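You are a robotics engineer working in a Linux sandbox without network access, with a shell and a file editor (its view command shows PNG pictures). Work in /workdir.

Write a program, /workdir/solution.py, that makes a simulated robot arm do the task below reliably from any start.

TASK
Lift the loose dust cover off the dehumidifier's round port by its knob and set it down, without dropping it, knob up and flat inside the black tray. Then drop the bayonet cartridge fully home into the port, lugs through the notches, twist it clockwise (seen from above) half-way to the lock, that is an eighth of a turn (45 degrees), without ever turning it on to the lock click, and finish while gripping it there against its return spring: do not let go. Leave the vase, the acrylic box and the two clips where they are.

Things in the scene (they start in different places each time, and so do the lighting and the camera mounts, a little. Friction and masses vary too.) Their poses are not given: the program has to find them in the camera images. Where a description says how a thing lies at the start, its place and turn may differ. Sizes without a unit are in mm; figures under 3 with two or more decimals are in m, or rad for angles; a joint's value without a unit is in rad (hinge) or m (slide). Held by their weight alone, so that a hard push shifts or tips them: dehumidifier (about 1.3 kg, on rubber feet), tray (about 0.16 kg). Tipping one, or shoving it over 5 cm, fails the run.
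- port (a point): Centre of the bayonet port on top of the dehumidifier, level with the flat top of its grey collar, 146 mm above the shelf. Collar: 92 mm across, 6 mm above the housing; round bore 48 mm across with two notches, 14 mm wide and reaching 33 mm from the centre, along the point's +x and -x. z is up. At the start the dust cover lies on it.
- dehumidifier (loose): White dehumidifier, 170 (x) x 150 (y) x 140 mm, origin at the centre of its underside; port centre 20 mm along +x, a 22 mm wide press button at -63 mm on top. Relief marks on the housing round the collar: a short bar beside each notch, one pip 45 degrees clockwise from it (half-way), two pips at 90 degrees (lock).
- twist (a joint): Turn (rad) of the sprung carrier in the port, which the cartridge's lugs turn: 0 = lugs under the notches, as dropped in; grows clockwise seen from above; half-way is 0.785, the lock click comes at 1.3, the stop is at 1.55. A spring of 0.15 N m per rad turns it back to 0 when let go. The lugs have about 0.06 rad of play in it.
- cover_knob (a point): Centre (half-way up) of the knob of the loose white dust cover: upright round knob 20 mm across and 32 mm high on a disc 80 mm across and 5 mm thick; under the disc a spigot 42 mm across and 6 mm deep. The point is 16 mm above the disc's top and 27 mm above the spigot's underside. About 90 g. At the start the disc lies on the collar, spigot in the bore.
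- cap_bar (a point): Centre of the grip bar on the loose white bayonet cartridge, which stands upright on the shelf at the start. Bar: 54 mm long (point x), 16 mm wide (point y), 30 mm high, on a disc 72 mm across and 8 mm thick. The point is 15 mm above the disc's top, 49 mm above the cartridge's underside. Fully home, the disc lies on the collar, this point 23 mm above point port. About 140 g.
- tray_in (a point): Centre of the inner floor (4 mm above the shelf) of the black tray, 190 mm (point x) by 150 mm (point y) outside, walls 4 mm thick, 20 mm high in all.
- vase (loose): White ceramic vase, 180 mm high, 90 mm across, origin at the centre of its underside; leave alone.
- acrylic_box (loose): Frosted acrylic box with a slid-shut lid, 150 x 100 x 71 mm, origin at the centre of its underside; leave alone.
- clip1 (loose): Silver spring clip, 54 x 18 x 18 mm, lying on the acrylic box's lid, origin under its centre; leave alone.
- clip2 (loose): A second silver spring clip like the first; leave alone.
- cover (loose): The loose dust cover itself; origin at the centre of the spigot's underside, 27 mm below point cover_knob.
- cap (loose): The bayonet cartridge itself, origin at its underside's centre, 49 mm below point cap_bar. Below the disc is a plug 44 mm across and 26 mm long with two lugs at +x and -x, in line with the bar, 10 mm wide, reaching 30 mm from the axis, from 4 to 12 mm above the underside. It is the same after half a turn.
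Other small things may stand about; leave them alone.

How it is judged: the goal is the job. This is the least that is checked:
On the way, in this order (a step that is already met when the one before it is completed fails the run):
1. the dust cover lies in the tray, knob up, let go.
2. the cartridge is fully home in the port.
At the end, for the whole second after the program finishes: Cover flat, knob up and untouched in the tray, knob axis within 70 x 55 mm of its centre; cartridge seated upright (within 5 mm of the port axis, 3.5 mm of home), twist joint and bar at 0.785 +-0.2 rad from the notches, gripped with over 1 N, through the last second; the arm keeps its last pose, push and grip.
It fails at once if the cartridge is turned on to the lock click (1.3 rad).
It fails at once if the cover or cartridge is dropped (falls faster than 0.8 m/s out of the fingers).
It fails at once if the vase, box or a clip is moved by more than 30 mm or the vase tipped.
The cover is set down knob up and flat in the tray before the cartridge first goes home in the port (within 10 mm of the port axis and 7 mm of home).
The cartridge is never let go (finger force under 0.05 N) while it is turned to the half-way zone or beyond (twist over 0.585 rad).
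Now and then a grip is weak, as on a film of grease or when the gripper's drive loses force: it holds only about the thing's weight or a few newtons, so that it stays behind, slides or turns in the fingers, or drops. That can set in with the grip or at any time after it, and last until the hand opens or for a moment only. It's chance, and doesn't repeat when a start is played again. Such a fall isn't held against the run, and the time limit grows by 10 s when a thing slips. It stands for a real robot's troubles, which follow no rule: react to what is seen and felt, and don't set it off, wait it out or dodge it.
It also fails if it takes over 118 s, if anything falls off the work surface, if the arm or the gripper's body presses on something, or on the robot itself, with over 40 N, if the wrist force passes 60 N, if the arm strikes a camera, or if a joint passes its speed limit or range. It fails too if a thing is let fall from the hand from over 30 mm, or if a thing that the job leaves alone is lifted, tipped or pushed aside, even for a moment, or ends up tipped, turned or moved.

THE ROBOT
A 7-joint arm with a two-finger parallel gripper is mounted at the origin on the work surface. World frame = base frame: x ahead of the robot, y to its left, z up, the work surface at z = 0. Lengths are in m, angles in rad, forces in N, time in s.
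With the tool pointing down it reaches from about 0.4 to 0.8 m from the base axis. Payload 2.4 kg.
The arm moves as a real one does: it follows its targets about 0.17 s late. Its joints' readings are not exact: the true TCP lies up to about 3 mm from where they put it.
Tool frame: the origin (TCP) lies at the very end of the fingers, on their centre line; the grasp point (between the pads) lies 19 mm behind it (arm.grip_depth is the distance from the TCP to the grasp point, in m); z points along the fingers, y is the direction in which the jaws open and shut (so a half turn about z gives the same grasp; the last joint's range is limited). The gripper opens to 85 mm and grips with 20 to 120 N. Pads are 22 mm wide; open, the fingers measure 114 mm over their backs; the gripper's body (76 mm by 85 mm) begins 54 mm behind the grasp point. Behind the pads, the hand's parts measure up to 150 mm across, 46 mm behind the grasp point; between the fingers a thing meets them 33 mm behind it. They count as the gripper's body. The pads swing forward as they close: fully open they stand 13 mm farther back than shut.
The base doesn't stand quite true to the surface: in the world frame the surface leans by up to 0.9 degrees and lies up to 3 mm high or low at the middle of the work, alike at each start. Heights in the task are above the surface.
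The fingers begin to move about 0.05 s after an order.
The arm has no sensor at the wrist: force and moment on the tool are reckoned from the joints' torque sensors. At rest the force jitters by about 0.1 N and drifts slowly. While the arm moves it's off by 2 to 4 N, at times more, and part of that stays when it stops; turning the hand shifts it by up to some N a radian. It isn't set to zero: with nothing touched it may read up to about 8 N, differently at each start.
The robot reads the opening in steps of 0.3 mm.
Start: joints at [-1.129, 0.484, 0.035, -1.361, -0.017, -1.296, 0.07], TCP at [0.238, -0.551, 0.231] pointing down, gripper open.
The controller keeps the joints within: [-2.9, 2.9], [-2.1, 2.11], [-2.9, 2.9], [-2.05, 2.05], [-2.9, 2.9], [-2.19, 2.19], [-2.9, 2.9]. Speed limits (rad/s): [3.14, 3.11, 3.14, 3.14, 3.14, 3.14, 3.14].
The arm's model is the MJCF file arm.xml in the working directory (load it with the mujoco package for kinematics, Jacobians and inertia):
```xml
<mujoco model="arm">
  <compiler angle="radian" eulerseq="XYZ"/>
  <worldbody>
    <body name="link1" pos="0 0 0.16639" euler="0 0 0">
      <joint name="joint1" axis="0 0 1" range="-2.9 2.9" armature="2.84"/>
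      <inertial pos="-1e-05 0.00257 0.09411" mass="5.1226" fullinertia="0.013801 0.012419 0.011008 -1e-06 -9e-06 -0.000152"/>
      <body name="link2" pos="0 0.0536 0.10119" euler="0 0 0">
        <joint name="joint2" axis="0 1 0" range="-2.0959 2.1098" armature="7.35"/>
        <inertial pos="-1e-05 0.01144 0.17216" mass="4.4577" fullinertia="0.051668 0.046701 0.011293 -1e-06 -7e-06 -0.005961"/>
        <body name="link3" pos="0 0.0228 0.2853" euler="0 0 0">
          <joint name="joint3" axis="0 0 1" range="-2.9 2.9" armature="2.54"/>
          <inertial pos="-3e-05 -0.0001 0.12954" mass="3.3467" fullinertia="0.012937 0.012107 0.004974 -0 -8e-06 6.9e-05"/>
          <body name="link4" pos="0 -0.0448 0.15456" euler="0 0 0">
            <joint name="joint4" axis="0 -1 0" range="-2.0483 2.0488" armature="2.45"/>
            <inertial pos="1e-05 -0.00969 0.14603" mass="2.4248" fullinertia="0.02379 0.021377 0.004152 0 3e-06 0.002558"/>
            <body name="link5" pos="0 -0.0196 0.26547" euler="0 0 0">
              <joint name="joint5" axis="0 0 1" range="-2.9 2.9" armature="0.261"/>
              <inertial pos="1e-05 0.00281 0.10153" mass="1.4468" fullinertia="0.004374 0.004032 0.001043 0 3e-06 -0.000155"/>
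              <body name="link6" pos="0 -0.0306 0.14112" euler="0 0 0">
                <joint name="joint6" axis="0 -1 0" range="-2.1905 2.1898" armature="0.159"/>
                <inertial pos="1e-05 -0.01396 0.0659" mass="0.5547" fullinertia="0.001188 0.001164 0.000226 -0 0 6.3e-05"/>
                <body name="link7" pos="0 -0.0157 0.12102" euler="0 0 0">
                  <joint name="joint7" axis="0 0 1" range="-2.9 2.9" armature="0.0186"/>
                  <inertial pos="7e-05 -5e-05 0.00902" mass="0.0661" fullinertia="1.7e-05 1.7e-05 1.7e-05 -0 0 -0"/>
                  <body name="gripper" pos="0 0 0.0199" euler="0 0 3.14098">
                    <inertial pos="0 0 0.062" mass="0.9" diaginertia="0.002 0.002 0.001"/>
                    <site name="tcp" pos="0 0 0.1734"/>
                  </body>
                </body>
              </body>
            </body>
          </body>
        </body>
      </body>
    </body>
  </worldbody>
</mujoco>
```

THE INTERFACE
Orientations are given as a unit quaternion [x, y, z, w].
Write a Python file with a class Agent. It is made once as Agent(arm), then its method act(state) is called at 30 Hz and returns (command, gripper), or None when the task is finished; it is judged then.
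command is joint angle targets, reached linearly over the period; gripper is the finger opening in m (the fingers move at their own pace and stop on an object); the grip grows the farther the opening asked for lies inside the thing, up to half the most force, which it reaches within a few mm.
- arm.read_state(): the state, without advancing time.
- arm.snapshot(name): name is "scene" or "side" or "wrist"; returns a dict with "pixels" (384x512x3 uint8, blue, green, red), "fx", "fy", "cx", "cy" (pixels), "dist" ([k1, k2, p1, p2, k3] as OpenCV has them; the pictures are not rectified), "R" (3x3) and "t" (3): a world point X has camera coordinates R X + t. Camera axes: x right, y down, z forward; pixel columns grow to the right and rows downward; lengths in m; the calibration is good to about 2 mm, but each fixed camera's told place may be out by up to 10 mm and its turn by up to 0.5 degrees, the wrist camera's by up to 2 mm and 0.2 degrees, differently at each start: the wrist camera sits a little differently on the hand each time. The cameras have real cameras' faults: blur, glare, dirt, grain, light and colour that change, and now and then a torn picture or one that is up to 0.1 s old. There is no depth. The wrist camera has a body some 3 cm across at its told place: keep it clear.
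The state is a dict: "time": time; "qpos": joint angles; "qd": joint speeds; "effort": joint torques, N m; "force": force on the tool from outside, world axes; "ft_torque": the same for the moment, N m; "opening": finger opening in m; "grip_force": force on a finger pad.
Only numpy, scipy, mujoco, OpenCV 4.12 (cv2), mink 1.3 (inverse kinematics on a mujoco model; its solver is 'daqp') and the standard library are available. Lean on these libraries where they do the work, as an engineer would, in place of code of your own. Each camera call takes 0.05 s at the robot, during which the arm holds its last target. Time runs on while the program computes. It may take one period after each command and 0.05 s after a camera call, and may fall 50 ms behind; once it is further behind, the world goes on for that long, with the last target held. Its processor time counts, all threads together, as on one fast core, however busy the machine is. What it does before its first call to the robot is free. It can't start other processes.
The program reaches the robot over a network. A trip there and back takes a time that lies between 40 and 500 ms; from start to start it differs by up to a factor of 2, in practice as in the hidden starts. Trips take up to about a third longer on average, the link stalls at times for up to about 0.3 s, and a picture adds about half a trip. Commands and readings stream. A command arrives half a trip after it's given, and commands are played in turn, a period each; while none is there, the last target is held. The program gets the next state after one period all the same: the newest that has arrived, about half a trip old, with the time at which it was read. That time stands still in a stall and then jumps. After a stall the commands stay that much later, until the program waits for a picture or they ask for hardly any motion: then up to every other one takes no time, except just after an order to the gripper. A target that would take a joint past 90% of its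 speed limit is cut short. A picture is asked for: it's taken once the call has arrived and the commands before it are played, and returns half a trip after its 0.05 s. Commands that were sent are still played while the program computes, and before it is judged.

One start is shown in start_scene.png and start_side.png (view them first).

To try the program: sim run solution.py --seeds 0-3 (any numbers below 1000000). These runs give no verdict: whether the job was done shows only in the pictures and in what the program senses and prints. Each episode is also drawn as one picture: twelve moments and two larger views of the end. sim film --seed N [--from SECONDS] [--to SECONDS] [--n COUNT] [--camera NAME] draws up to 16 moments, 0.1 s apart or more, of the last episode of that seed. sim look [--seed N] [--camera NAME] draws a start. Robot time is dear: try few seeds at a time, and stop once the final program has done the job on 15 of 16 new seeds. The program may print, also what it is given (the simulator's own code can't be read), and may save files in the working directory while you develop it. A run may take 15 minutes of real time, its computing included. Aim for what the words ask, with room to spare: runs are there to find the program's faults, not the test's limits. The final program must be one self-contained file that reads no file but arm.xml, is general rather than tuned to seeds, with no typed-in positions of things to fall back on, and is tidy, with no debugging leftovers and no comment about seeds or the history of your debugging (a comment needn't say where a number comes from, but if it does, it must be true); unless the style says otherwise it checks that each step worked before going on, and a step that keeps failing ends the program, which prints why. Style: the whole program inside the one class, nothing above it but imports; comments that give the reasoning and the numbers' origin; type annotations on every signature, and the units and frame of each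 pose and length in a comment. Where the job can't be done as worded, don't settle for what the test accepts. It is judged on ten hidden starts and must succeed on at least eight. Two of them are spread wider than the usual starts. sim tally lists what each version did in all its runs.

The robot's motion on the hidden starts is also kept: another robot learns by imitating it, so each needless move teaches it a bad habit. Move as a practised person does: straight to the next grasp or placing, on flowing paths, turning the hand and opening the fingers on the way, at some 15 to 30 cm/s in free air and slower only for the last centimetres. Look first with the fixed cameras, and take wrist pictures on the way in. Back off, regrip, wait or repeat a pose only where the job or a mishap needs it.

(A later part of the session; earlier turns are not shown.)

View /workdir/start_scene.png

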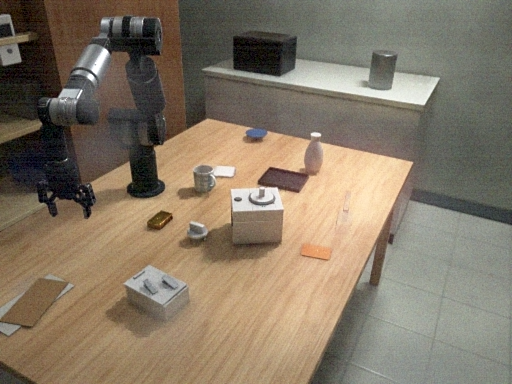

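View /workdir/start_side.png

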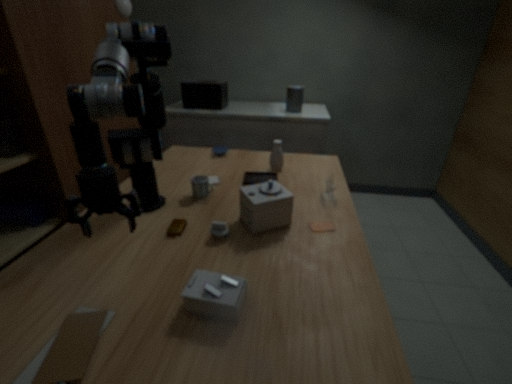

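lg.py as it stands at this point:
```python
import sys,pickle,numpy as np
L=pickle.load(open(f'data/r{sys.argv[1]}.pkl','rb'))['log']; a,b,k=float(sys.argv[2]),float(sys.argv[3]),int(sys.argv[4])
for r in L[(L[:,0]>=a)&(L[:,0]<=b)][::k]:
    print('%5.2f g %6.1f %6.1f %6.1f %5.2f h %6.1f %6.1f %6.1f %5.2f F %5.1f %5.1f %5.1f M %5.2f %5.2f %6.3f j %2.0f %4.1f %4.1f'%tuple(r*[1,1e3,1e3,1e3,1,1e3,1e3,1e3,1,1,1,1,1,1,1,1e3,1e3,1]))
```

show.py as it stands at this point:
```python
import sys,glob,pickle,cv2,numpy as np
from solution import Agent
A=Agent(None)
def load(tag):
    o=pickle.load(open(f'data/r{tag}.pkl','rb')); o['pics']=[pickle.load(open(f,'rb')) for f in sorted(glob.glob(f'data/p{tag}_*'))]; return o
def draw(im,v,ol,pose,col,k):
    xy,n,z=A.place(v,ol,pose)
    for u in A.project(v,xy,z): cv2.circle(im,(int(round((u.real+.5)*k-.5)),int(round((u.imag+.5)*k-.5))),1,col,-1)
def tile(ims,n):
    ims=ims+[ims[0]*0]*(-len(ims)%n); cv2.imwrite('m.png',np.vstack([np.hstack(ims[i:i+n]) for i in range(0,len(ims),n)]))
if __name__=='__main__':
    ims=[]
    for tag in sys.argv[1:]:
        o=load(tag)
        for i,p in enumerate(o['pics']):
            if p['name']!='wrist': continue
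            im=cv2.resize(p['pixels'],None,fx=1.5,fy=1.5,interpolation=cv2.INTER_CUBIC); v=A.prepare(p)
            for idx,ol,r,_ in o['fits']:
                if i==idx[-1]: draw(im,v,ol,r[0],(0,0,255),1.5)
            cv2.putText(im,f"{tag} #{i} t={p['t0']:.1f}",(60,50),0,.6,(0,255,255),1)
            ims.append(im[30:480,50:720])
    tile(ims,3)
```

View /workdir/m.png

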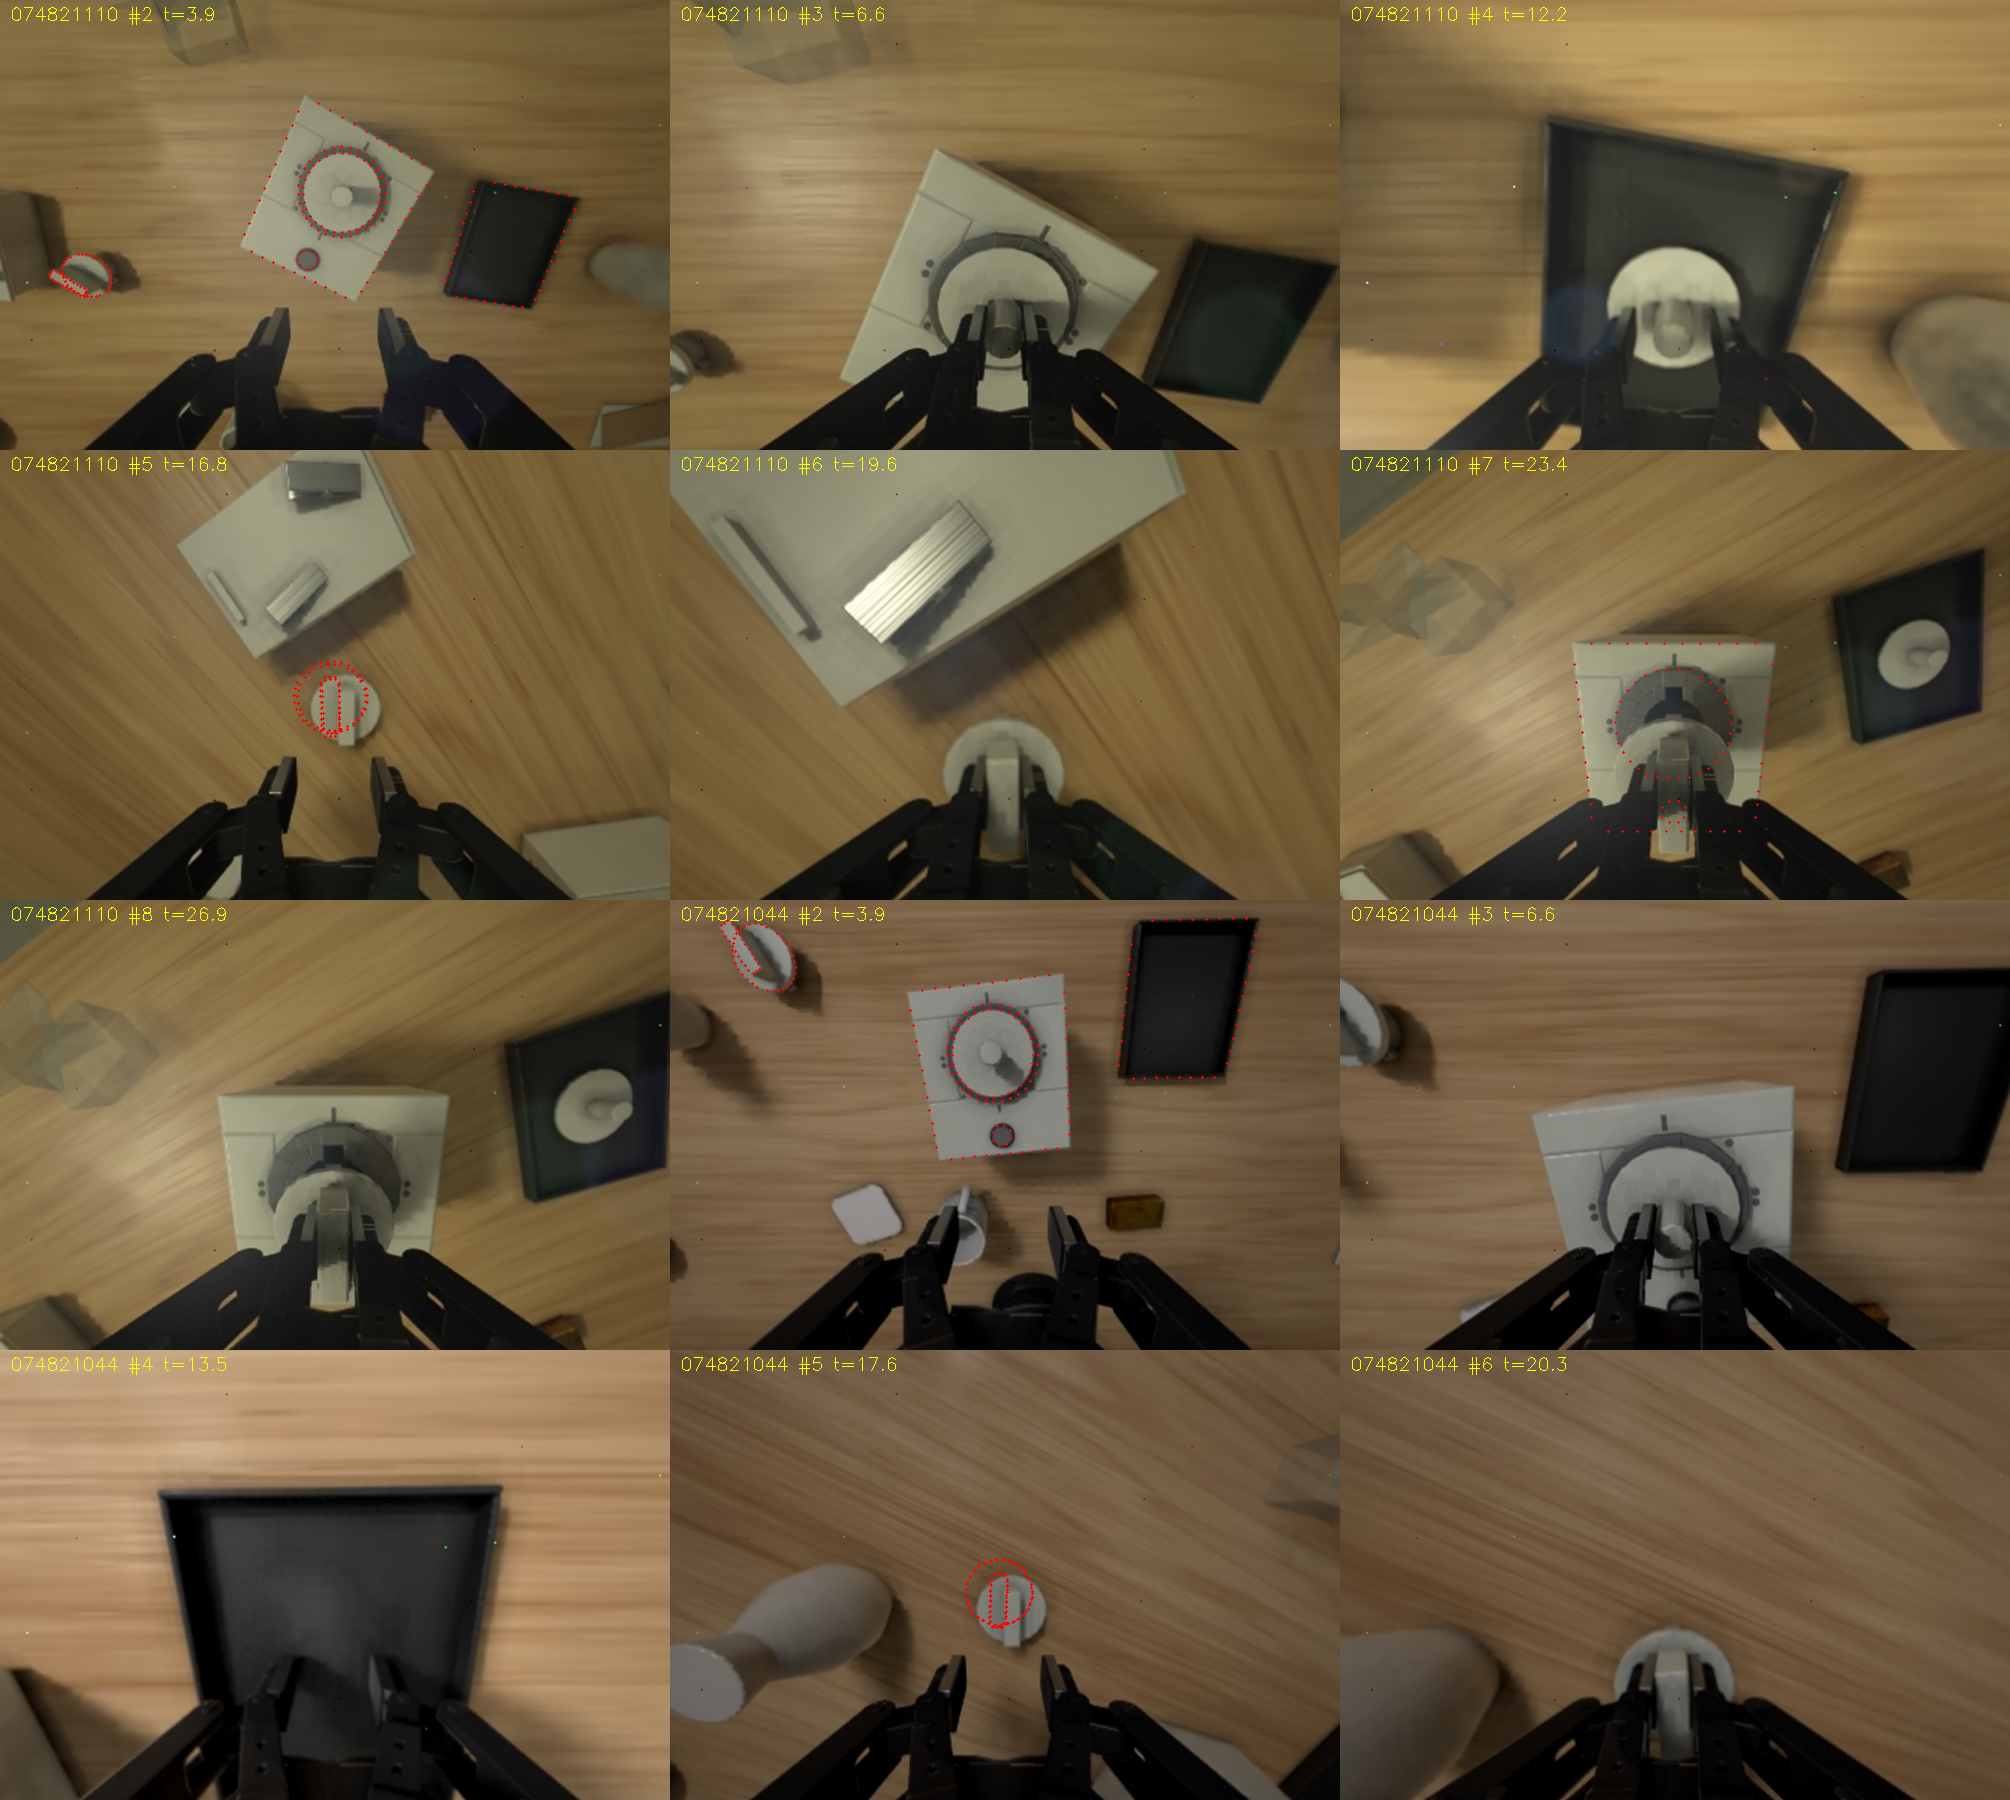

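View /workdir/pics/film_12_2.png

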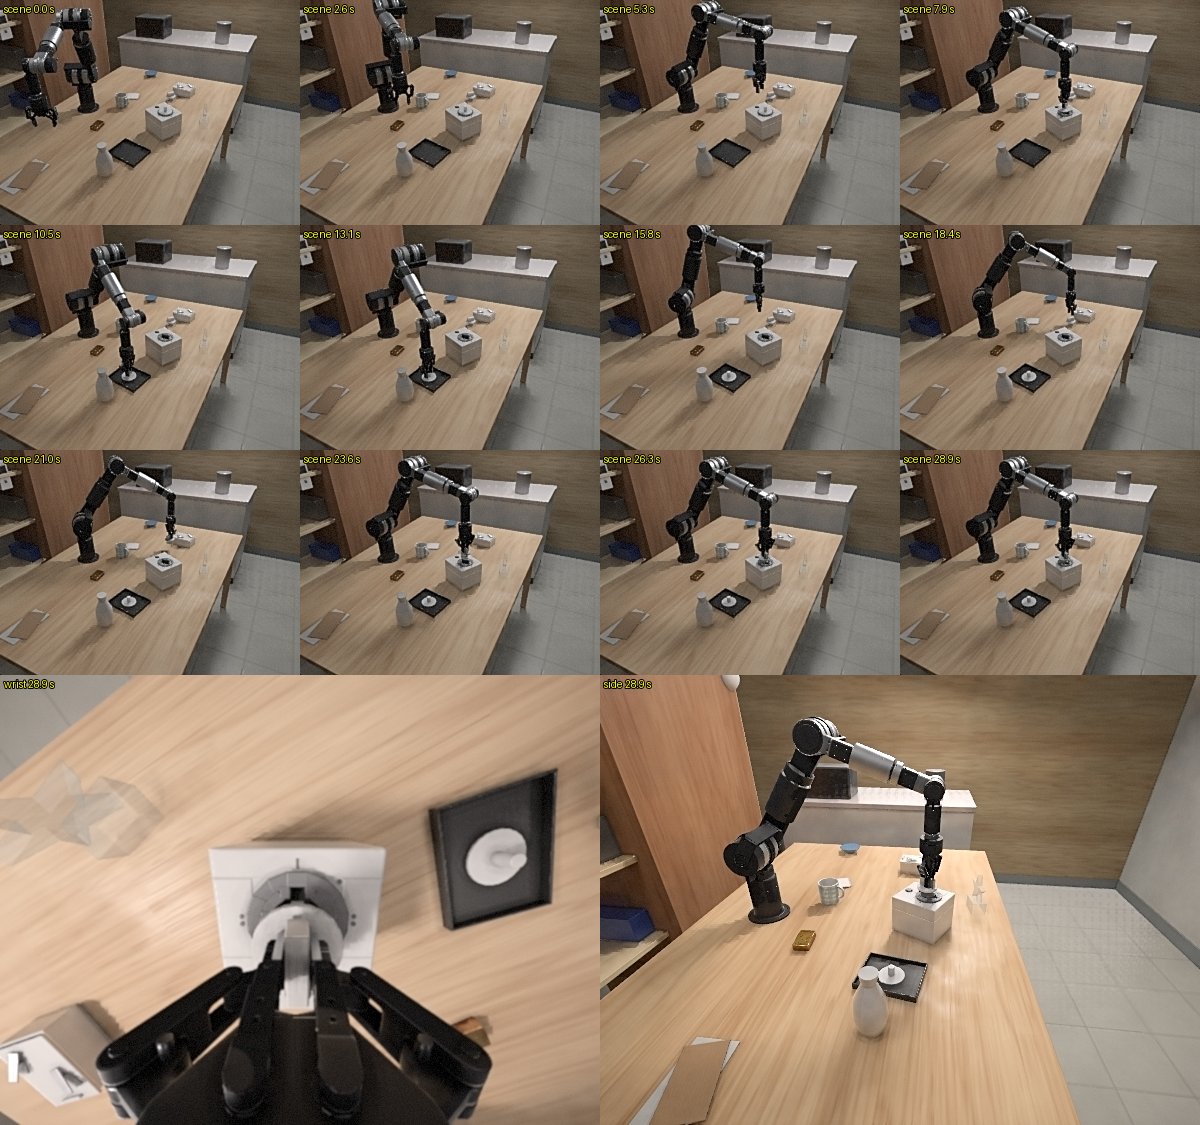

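```bash
cd /workdir; python lg.py 074821044 6 10.5 2; sim film --seed 3 --from 6.5 --to 10 --n 12 --camera wrist
```

View /workdir/pics/film_12_3.png

```text
 6.03 g  461.9   62.1  157.1 -0.00 h  462.3   62.4  164.4  0.00 F   0.3   1.0   1.1 M  0.07 -0.07  0.049 j 10 49.9  0.0
 6.09 g  461.9   62.1  157.1 -0.00 h  462.0   62.2  160.8  0.00 F   0.6   1.3   1.2 M  0.07 -0.10  0.060 j 10 49.9  0.0
 6.17 g  461.9   62.1  157.1 -0.00 h  461.8   62.1  158.5 -0.00 F   0.5   1.5   1.8 M  0.08 -0.12  0.065 j 10 49.9  0.0
 6.23 g  461.9   62.1  157.1 -0.00 h  462.0   62.1  157.8 -0.00 F   0.4   1.3   1.9 M  0.07 -0.11  0.060 j 10 49.9  0.0
 6.30 g  461.9   62.1  157.1 -0.00 h  462.1   62.1  157.6 -0.00 F   0.6   1.1   2.0 M  0.06 -0.12  0.054 j 10 45.4  0.0
 6.35 g  461.9   62.1  157.1 -0.00 h  462.2   62.1  157.6 -0.00 F   0.5   1.5   1.8 M  0.07 -0.12  0.056 j 10 38.1  0.0
 6.42 g  461.9   62.1  157.1 -0.00 h  462.2   62.1  157.5 -0.00 F   0.6   1.4   1.9 M  0.07 -0.12  0.059 j 10 27.8  0.0
 6.51 g  461.9   62.1  157.1 -0.00 h  462.2   62.0  157.6 -0.00 F  -1.3   2.2  15.0 M  0.21  0.25  0.054 j 10 18.2 58.2
 6.57 g  461.9   62.1  157.1 -0.00 h  462.2   62.0  157.6 -0.00 F  -1.1   2.7  13.9 M  0.29  0.18  0.057 j 10 18.2 58.2
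 6.58 g  461.9   62.1  157.1 -0.00 h  462.2   62.0  157.6 -0.00 F  -1.1   2.6  13.6 M  0.30  0.19  0.053 j 10 18.2 58.2
 6.64 g  461.9   62.1  157.2 -0.00 h  462.2   62.0  157.6 -0.00 F  -1.2   2.5  13.8 M  0.29  0.19  0.061 j 10 18.2 58.2
 7.22 g  461.9   62.1  158.6 -0.00 h  462.0   61.9  157.1 -0.00 F   0.5   1.5   2.8 M  0.09 -0.12  0.054 j 10 19.8  6.4
 7.27 g  461.9   62.1  162.6 -0.00 h  462.1   62.0  157.1 -0.00 F   0.5   1.4   2.9 M  0.09 -0.12  0.051 j 10 19.8  6.4
 7.41 g  461.9   62.1  169.3 -0.00 h  462.1   61.9  157.1 -0.00 F   0.4   1.4   2.7 M  0.09 -0.12  0.053 j 10 19.8  6.4
 7.44 g  462.1   61.4  178.3 -0.00 h  462.0   61.9  157.1 -0.00 F   0.4   1.4   2.8 M  0.09 -0.12  0.056 j 10 19.8  6.4
 7.51 g  463.0   58.2  187.4 -0.00 h  462.1   61.9  157.1 -0.00 F   0.3   1.3   2.6 M  0.08 -0.12  0.048 j 10 19.8  6.4
 7.59 g  464.9   51.4  193.9 -0.00 h  462.1   62.0  157.1 -0.00 F   0.3   1.2   2.8 M  0.09 -0.12  0.057 j 10 19.8  6.4
 7.66 g  467.4   42.3  196.6 -0.00 h  462.1   62.0  157.1 -0.00 F   0.4   1.3   2.8 M  0.09 -0.12  0.051 j 10 19.8  6.4
 7.72 g  470.2   32.1  197.1 -0.00 h  462.0   61.9  157.1 -0.00 F   0.5   1.3   2.7 M  0.09 -0.16  0.052 j 10 19.8  6.4
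 7.78 g  473.6   19.7  197.1 -0.00 h  460.9   61.7  157.5 -0.00 F   0.5   1.3  -0.2 M  0.09 -0.08  0.059 j 10 19.8  6.3
 7.85 g  477.8    4.8  197.1 -0.00 h  460.0   61.5  160.6 -0.00 F   0.5   0.9  -1.4 M  0.08 -0.03  0.047 j 10 19.8  5.7
 7.94 g  482.5  -12.4  197.1 -0.00 h  460.8   61.2  170.1  0.00 F   0.3   0.9  -1.5 M  0.09  0.01  0.028 j 10 19.8  3.7
 8.01 g  487.5  -30.3  197.1 -0.00 h  462.2   59.8  179.2  0.00 F  -0.3   1.5  -1.5 M  0.14  0.07  0.040 j 10 19.2  4.7
 8.07 g  492.4  -48.3  197.1 -0.00 h  464.2   56.0  187.7  0.00 F  -0.4   1.3  -0.4 M  0.10  0.07  0.030 j 10 11.5  0.0
 8.13 g  497.4  -66.3  197.1 -0.00 h  466.3   50.4  192.9  0.00 F  -1.0   0.7  -0.1 M  0.07  0.11  0.004 j 10  9.9  0.0
 8.20 g  502.4  -84.3  197.1 -0.00 h  468.8   42.0  196.0  0.00 F  -0.6   1.1  -0.9 M  0.09  0.08  0.023 j 10  9.9  0.0
 8.25 g  507.4 -102.3  197.1 -0.00 h  470.7   34.2  197.3  0.00 F  -0.3   2.0  -0.6 M  0.13  0.05  0.059 j 10  9.9  0.0
 8.32 g  512.3 -120.3  196.9 -0.00 h  473.8   22.0  198.0  0.00 F  -0.4   1.3   0.4 M  0.10  0.01  0.032 j 10  9.9  0.0
 8.38 g  517.3 -138.1  195.2 -0.00 h  477.1    9.6  198.3  0.00 F   0.1   1.8  -0.3 M  0.13  0.01  0.058 j 10  9.9  0.0
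 8.47 g  522.0 -155.4  190.2 -0.00 h  483.3  -12.7  198.4  0.00 F  -0.9   1.8  -0.3 M  0.12  0.08  0.063 j 10  9.9  0.0
 8.53 g  526.2 -170.4  181.3 -0.00 h  488.1  -30.2  198.4  0.00 F  -0.6   1.7  -0.9 M  0.13  0.09  0.064 j 10  9.9  0.0
 8.55 g  529.4 -182.0  168.5 -0.00 h  489.3  -34.6  198.4  0.00 F  -0.5   1.7  -0.8 M  0.13  0.07  0.071 j 10  9.9  0.0
 8.62 g  531.5 -189.7  152.2 -0.00 h  494.2  -52.7  198.4  0.00 F  -0.2   2.2  -0.5 M  0.14  0.02  0.088 j 10  9.9  0.0
 8.69 g  532.6 -193.7  134.1 -0.00 h  499.7  -73.1  198.4 -0.00 F  -0.6   2.0   0.5 M  0.12  0.03  0.065 j 10  9.9  0.0
 8.76 g  532.9 -194.9  115.5 -0.00 h  504.6  -91.2  198.4 -0.00 F  -0.5   2.7  -0.1 M  0.17  0.04  0.098 j 10  9.9  0.0
 8.85 g  533.0 -195.0   97.6 -0.00 h  511.4 -116.2  198.0 -0.00 F  -0.2   2.1  -0.2 M  0.14  0.03  0.087 j 10  9.9  0.0
 8.90 g  533.0 -195.0   82.1 -0.00 h  515.2 -129.7  196.8 -0.00 F  -0.7   1.9   0.5 M  0.13  0.05  0.078 j 10  9.9  0.0
 8.97 g  533.0 -195.0   69.1 -0.00 h  519.7 -147.1  193.2 -0.00 F   0.7   1.7   0.8 M  0.12 -0.04  0.095 j 10  9.9  0.0
 9.03 g  533.0 -195.0   58.9 -0.00 h  524.0 -163.0  186.1 -0.00 F   0.2   1.5   1.3 M  0.08 -0.02  0.071 j 10  9.9  0.0
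 9.12 g  533.0 -195.0   51.3 -0.00 h  528.6 -180.3  170.3 -0.00 F   0.2  -0.0   2.5 M -0.01 -0.09  0.035 j 10  9.9  0.0
 9.19 g  533.0 -195.0   45.9 -0.00 h  531.3 -188.9  155.3 -0.01 F  -0.6   0.1   1.9 M -0.00 -0.01  0.028 j 10  9.9  0.0
 9.24 g  533.0 -195.0   41.2 -0.00 h  532.9 -193.2  142.9 -0.01 F  -0.3  -0.3   2.6 M -0.05 -0.07  0.009 j 10  9.9  0.0
 9.32 g  533.0 -195.0   36.6 -0.00 h  533.5 -196.4  120.5 -0.00 F  -0.6   0.4   1.3 M  0.02 -0.02  0.031 j 10  9.9  0.0
 9.39 g  533.0 -195.0   32.1 -0.00 h  533.3 -197.2  103.1 -0.00 F  -0.5  -0.4   0.0 M -0.02  0.01 -0.010 j 10  9.9  0.0
 9.45 g  533.0 -195.0   29.1 -0.00 h  533.1 -197.4   89.3 -0.00 F  -0.7  -0.0   1.1 M -0.00 -0.02  0.011 j 10  9.9  0.0
 9.52 g  533.0 -195.0   28.3 -0.00 h  532.9 -197.4   75.8 -0.00 F   0.5   0.0   1.6 M -0.01 -0.12  0.004 j 10  9.9  0.0
 9.59 g  533.0 -195.0   28.3 -0.00 h  532.9 -197.4   63.6 -0.00 F  -0.2   0.3   1.2 M  0.02 -0.05  0.024 j 10  9.9  0.0
 9.63 g  533.0 -195.0   28.3 -0.00 h  532.9 -197.4   58.2 -0.00 F   0.3   0.5   1.1 M  0.02 -0.09  0.015 j 10  9.9  0.0
 9.70 g  533.0 -195.0   28.3 -0.00 h  532.9 -197.3   51.2 -0.00 F  -0.2   0.1   1.8 M -0.01 -0.09  0.010 j 10  9.9  0.0
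 9.74 g  533.0 -195.0   28.3 -0.00 h  533.0 -197.1   47.5 -0.00 F   0.3  -0.2   2.0 M -0.03 -0.10 -0.008 j 10  9.9  0.0
 9.79 g  533.0 -195.0   28.3 -0.00 h  533.1 -196.9   43.6 -0.00 F   0.2   0.3   1.6 M -0.00 -0.09  0.004 j 10  9.9  0.0
 9.94 g  533.0 -195.0   28.3 -0.00 h  532.9 -196.4   33.2 -0.00 F   0.2   0.1   2.3 M -0.01 -0.10  0.005 j 10  9.9  0.0
 9.98 g  533.0 -195.0   28.3 -0.00 h  532.7 -196.2   31.3 -0.00 F   0.1   0.0   2.0 M -0.02 -0.10  0.014 j 10  9.9  0.0
10.05 g  533.0 -195.0   28.1 -0.00 h  532.6 -195.9   29.6 -0.00 F   0.1   0.5   1.9 M  0.01 -0.10  0.020 j 10  9.9  0.0
10.07 g  533.0 -195.0   27.7 -0.00 h  532.7 -195.8   29.3 -0.00 F   0.2   0.7   1.8 M  0.02 -0.08  0.023 j 10  9.9  0.0
10.13 g  533.0 -195.0   27.2 -0.00 h  532.9 -195.6   28.9 -0.00 F  -0.0   0.4   2.2 M  0.01 -0.09  0.012 j 10  9.9  0.0
10.22 g  533.0 -195.0   26.5 -0.00 h  533.2 -195.4   28.9 -0.00 F   0.1   0.3   2.1 M -0.01 -0.09  0.010 j 10  9.9  0.0
10.34 g  533.0 -195.0   25.8 -0.00 h  533.2 -195.2   28.8  0.00 F  -0.2   0.0   1.8 M -0.01 -0.07 -0.000 j 10  9.9  0.0
10.40 g  533.0 -195.0   25.2 -0.00 h  533.2 -195.1   28.7  0.00 F  -0.1   0.1   1.7 M -0.00 -0.06  0.006 j 10  9.9  0.0
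10.47 g  533.0 -195.0   24.5 -0.00 h  533.1 -195.1   28.5  0.00 F  -0.4   0.2   1.8 M -0.01 -0.05  0.002 j 10  9.9  0.0
picture: /workdir/pics/part_0_3.png
```

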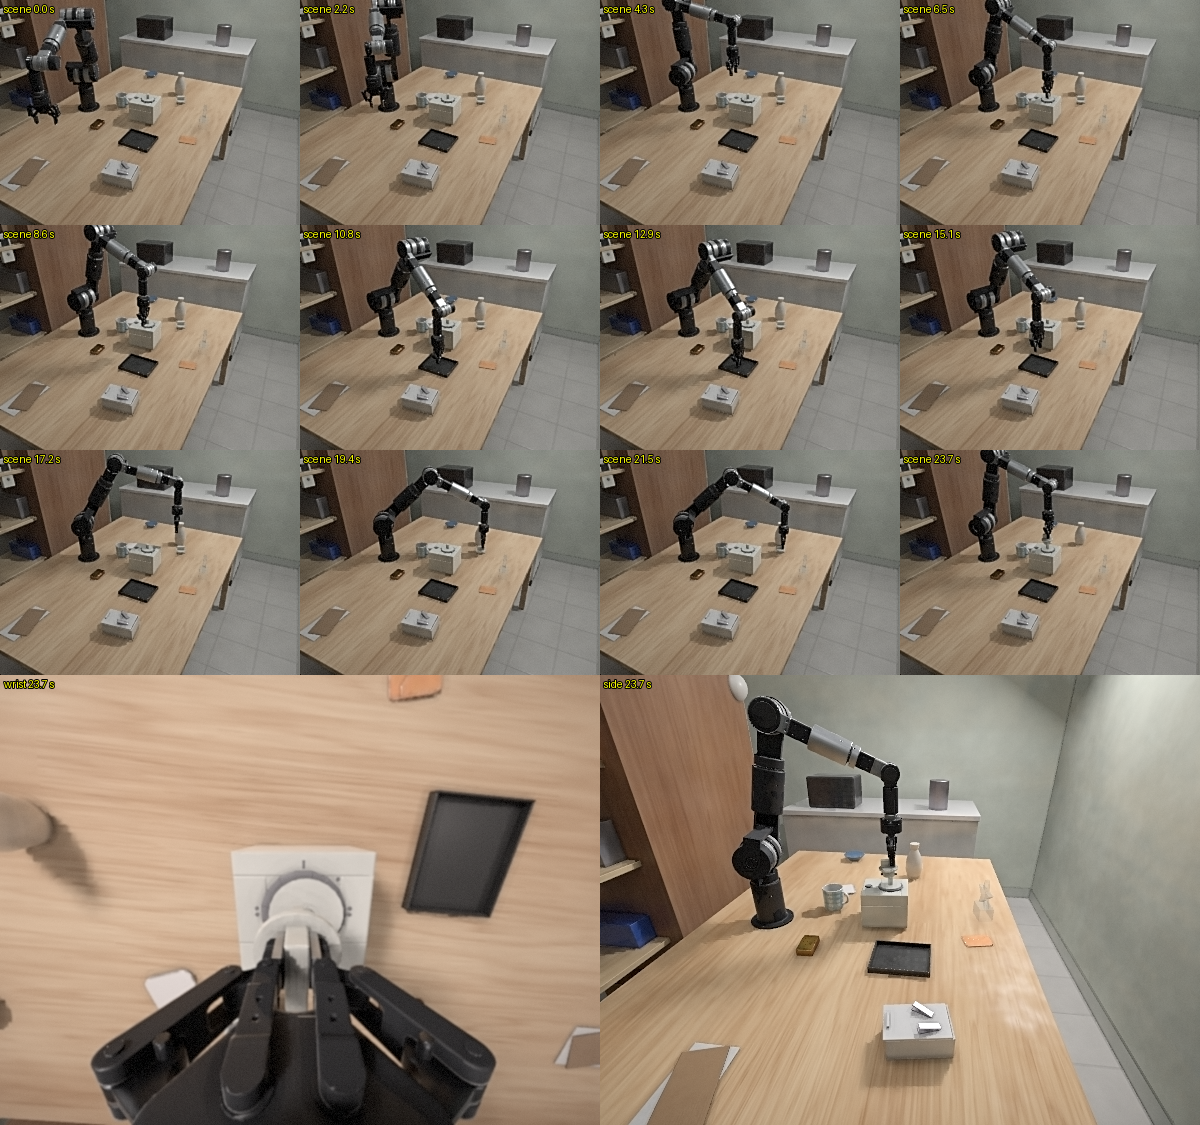

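```bash
cd /workdir; cat > z.py <<'E'
from show import *
a=load('074821110');b=load('074821044')
def c(p,x,y,r): return cv2.resize(p['pixels'][y-r:y+r,x-r:x+r],(500,500),interpolation=cv2.INTER_CUBIC)
tile([c(a['pics'][2],90,203,30),c(b['pics'][2],96,60,30),c(a['pics'][5],264,193,35),c(b['pics'][5],262,193,35),c(a['pics'][6],257,235,55),c(b['pics'][6],257,235,55),c(a['pics'][7],257,205,75),c(a['pics'][8],257,205,75)],4)
E
python z.py
```

View /workdir/m.png

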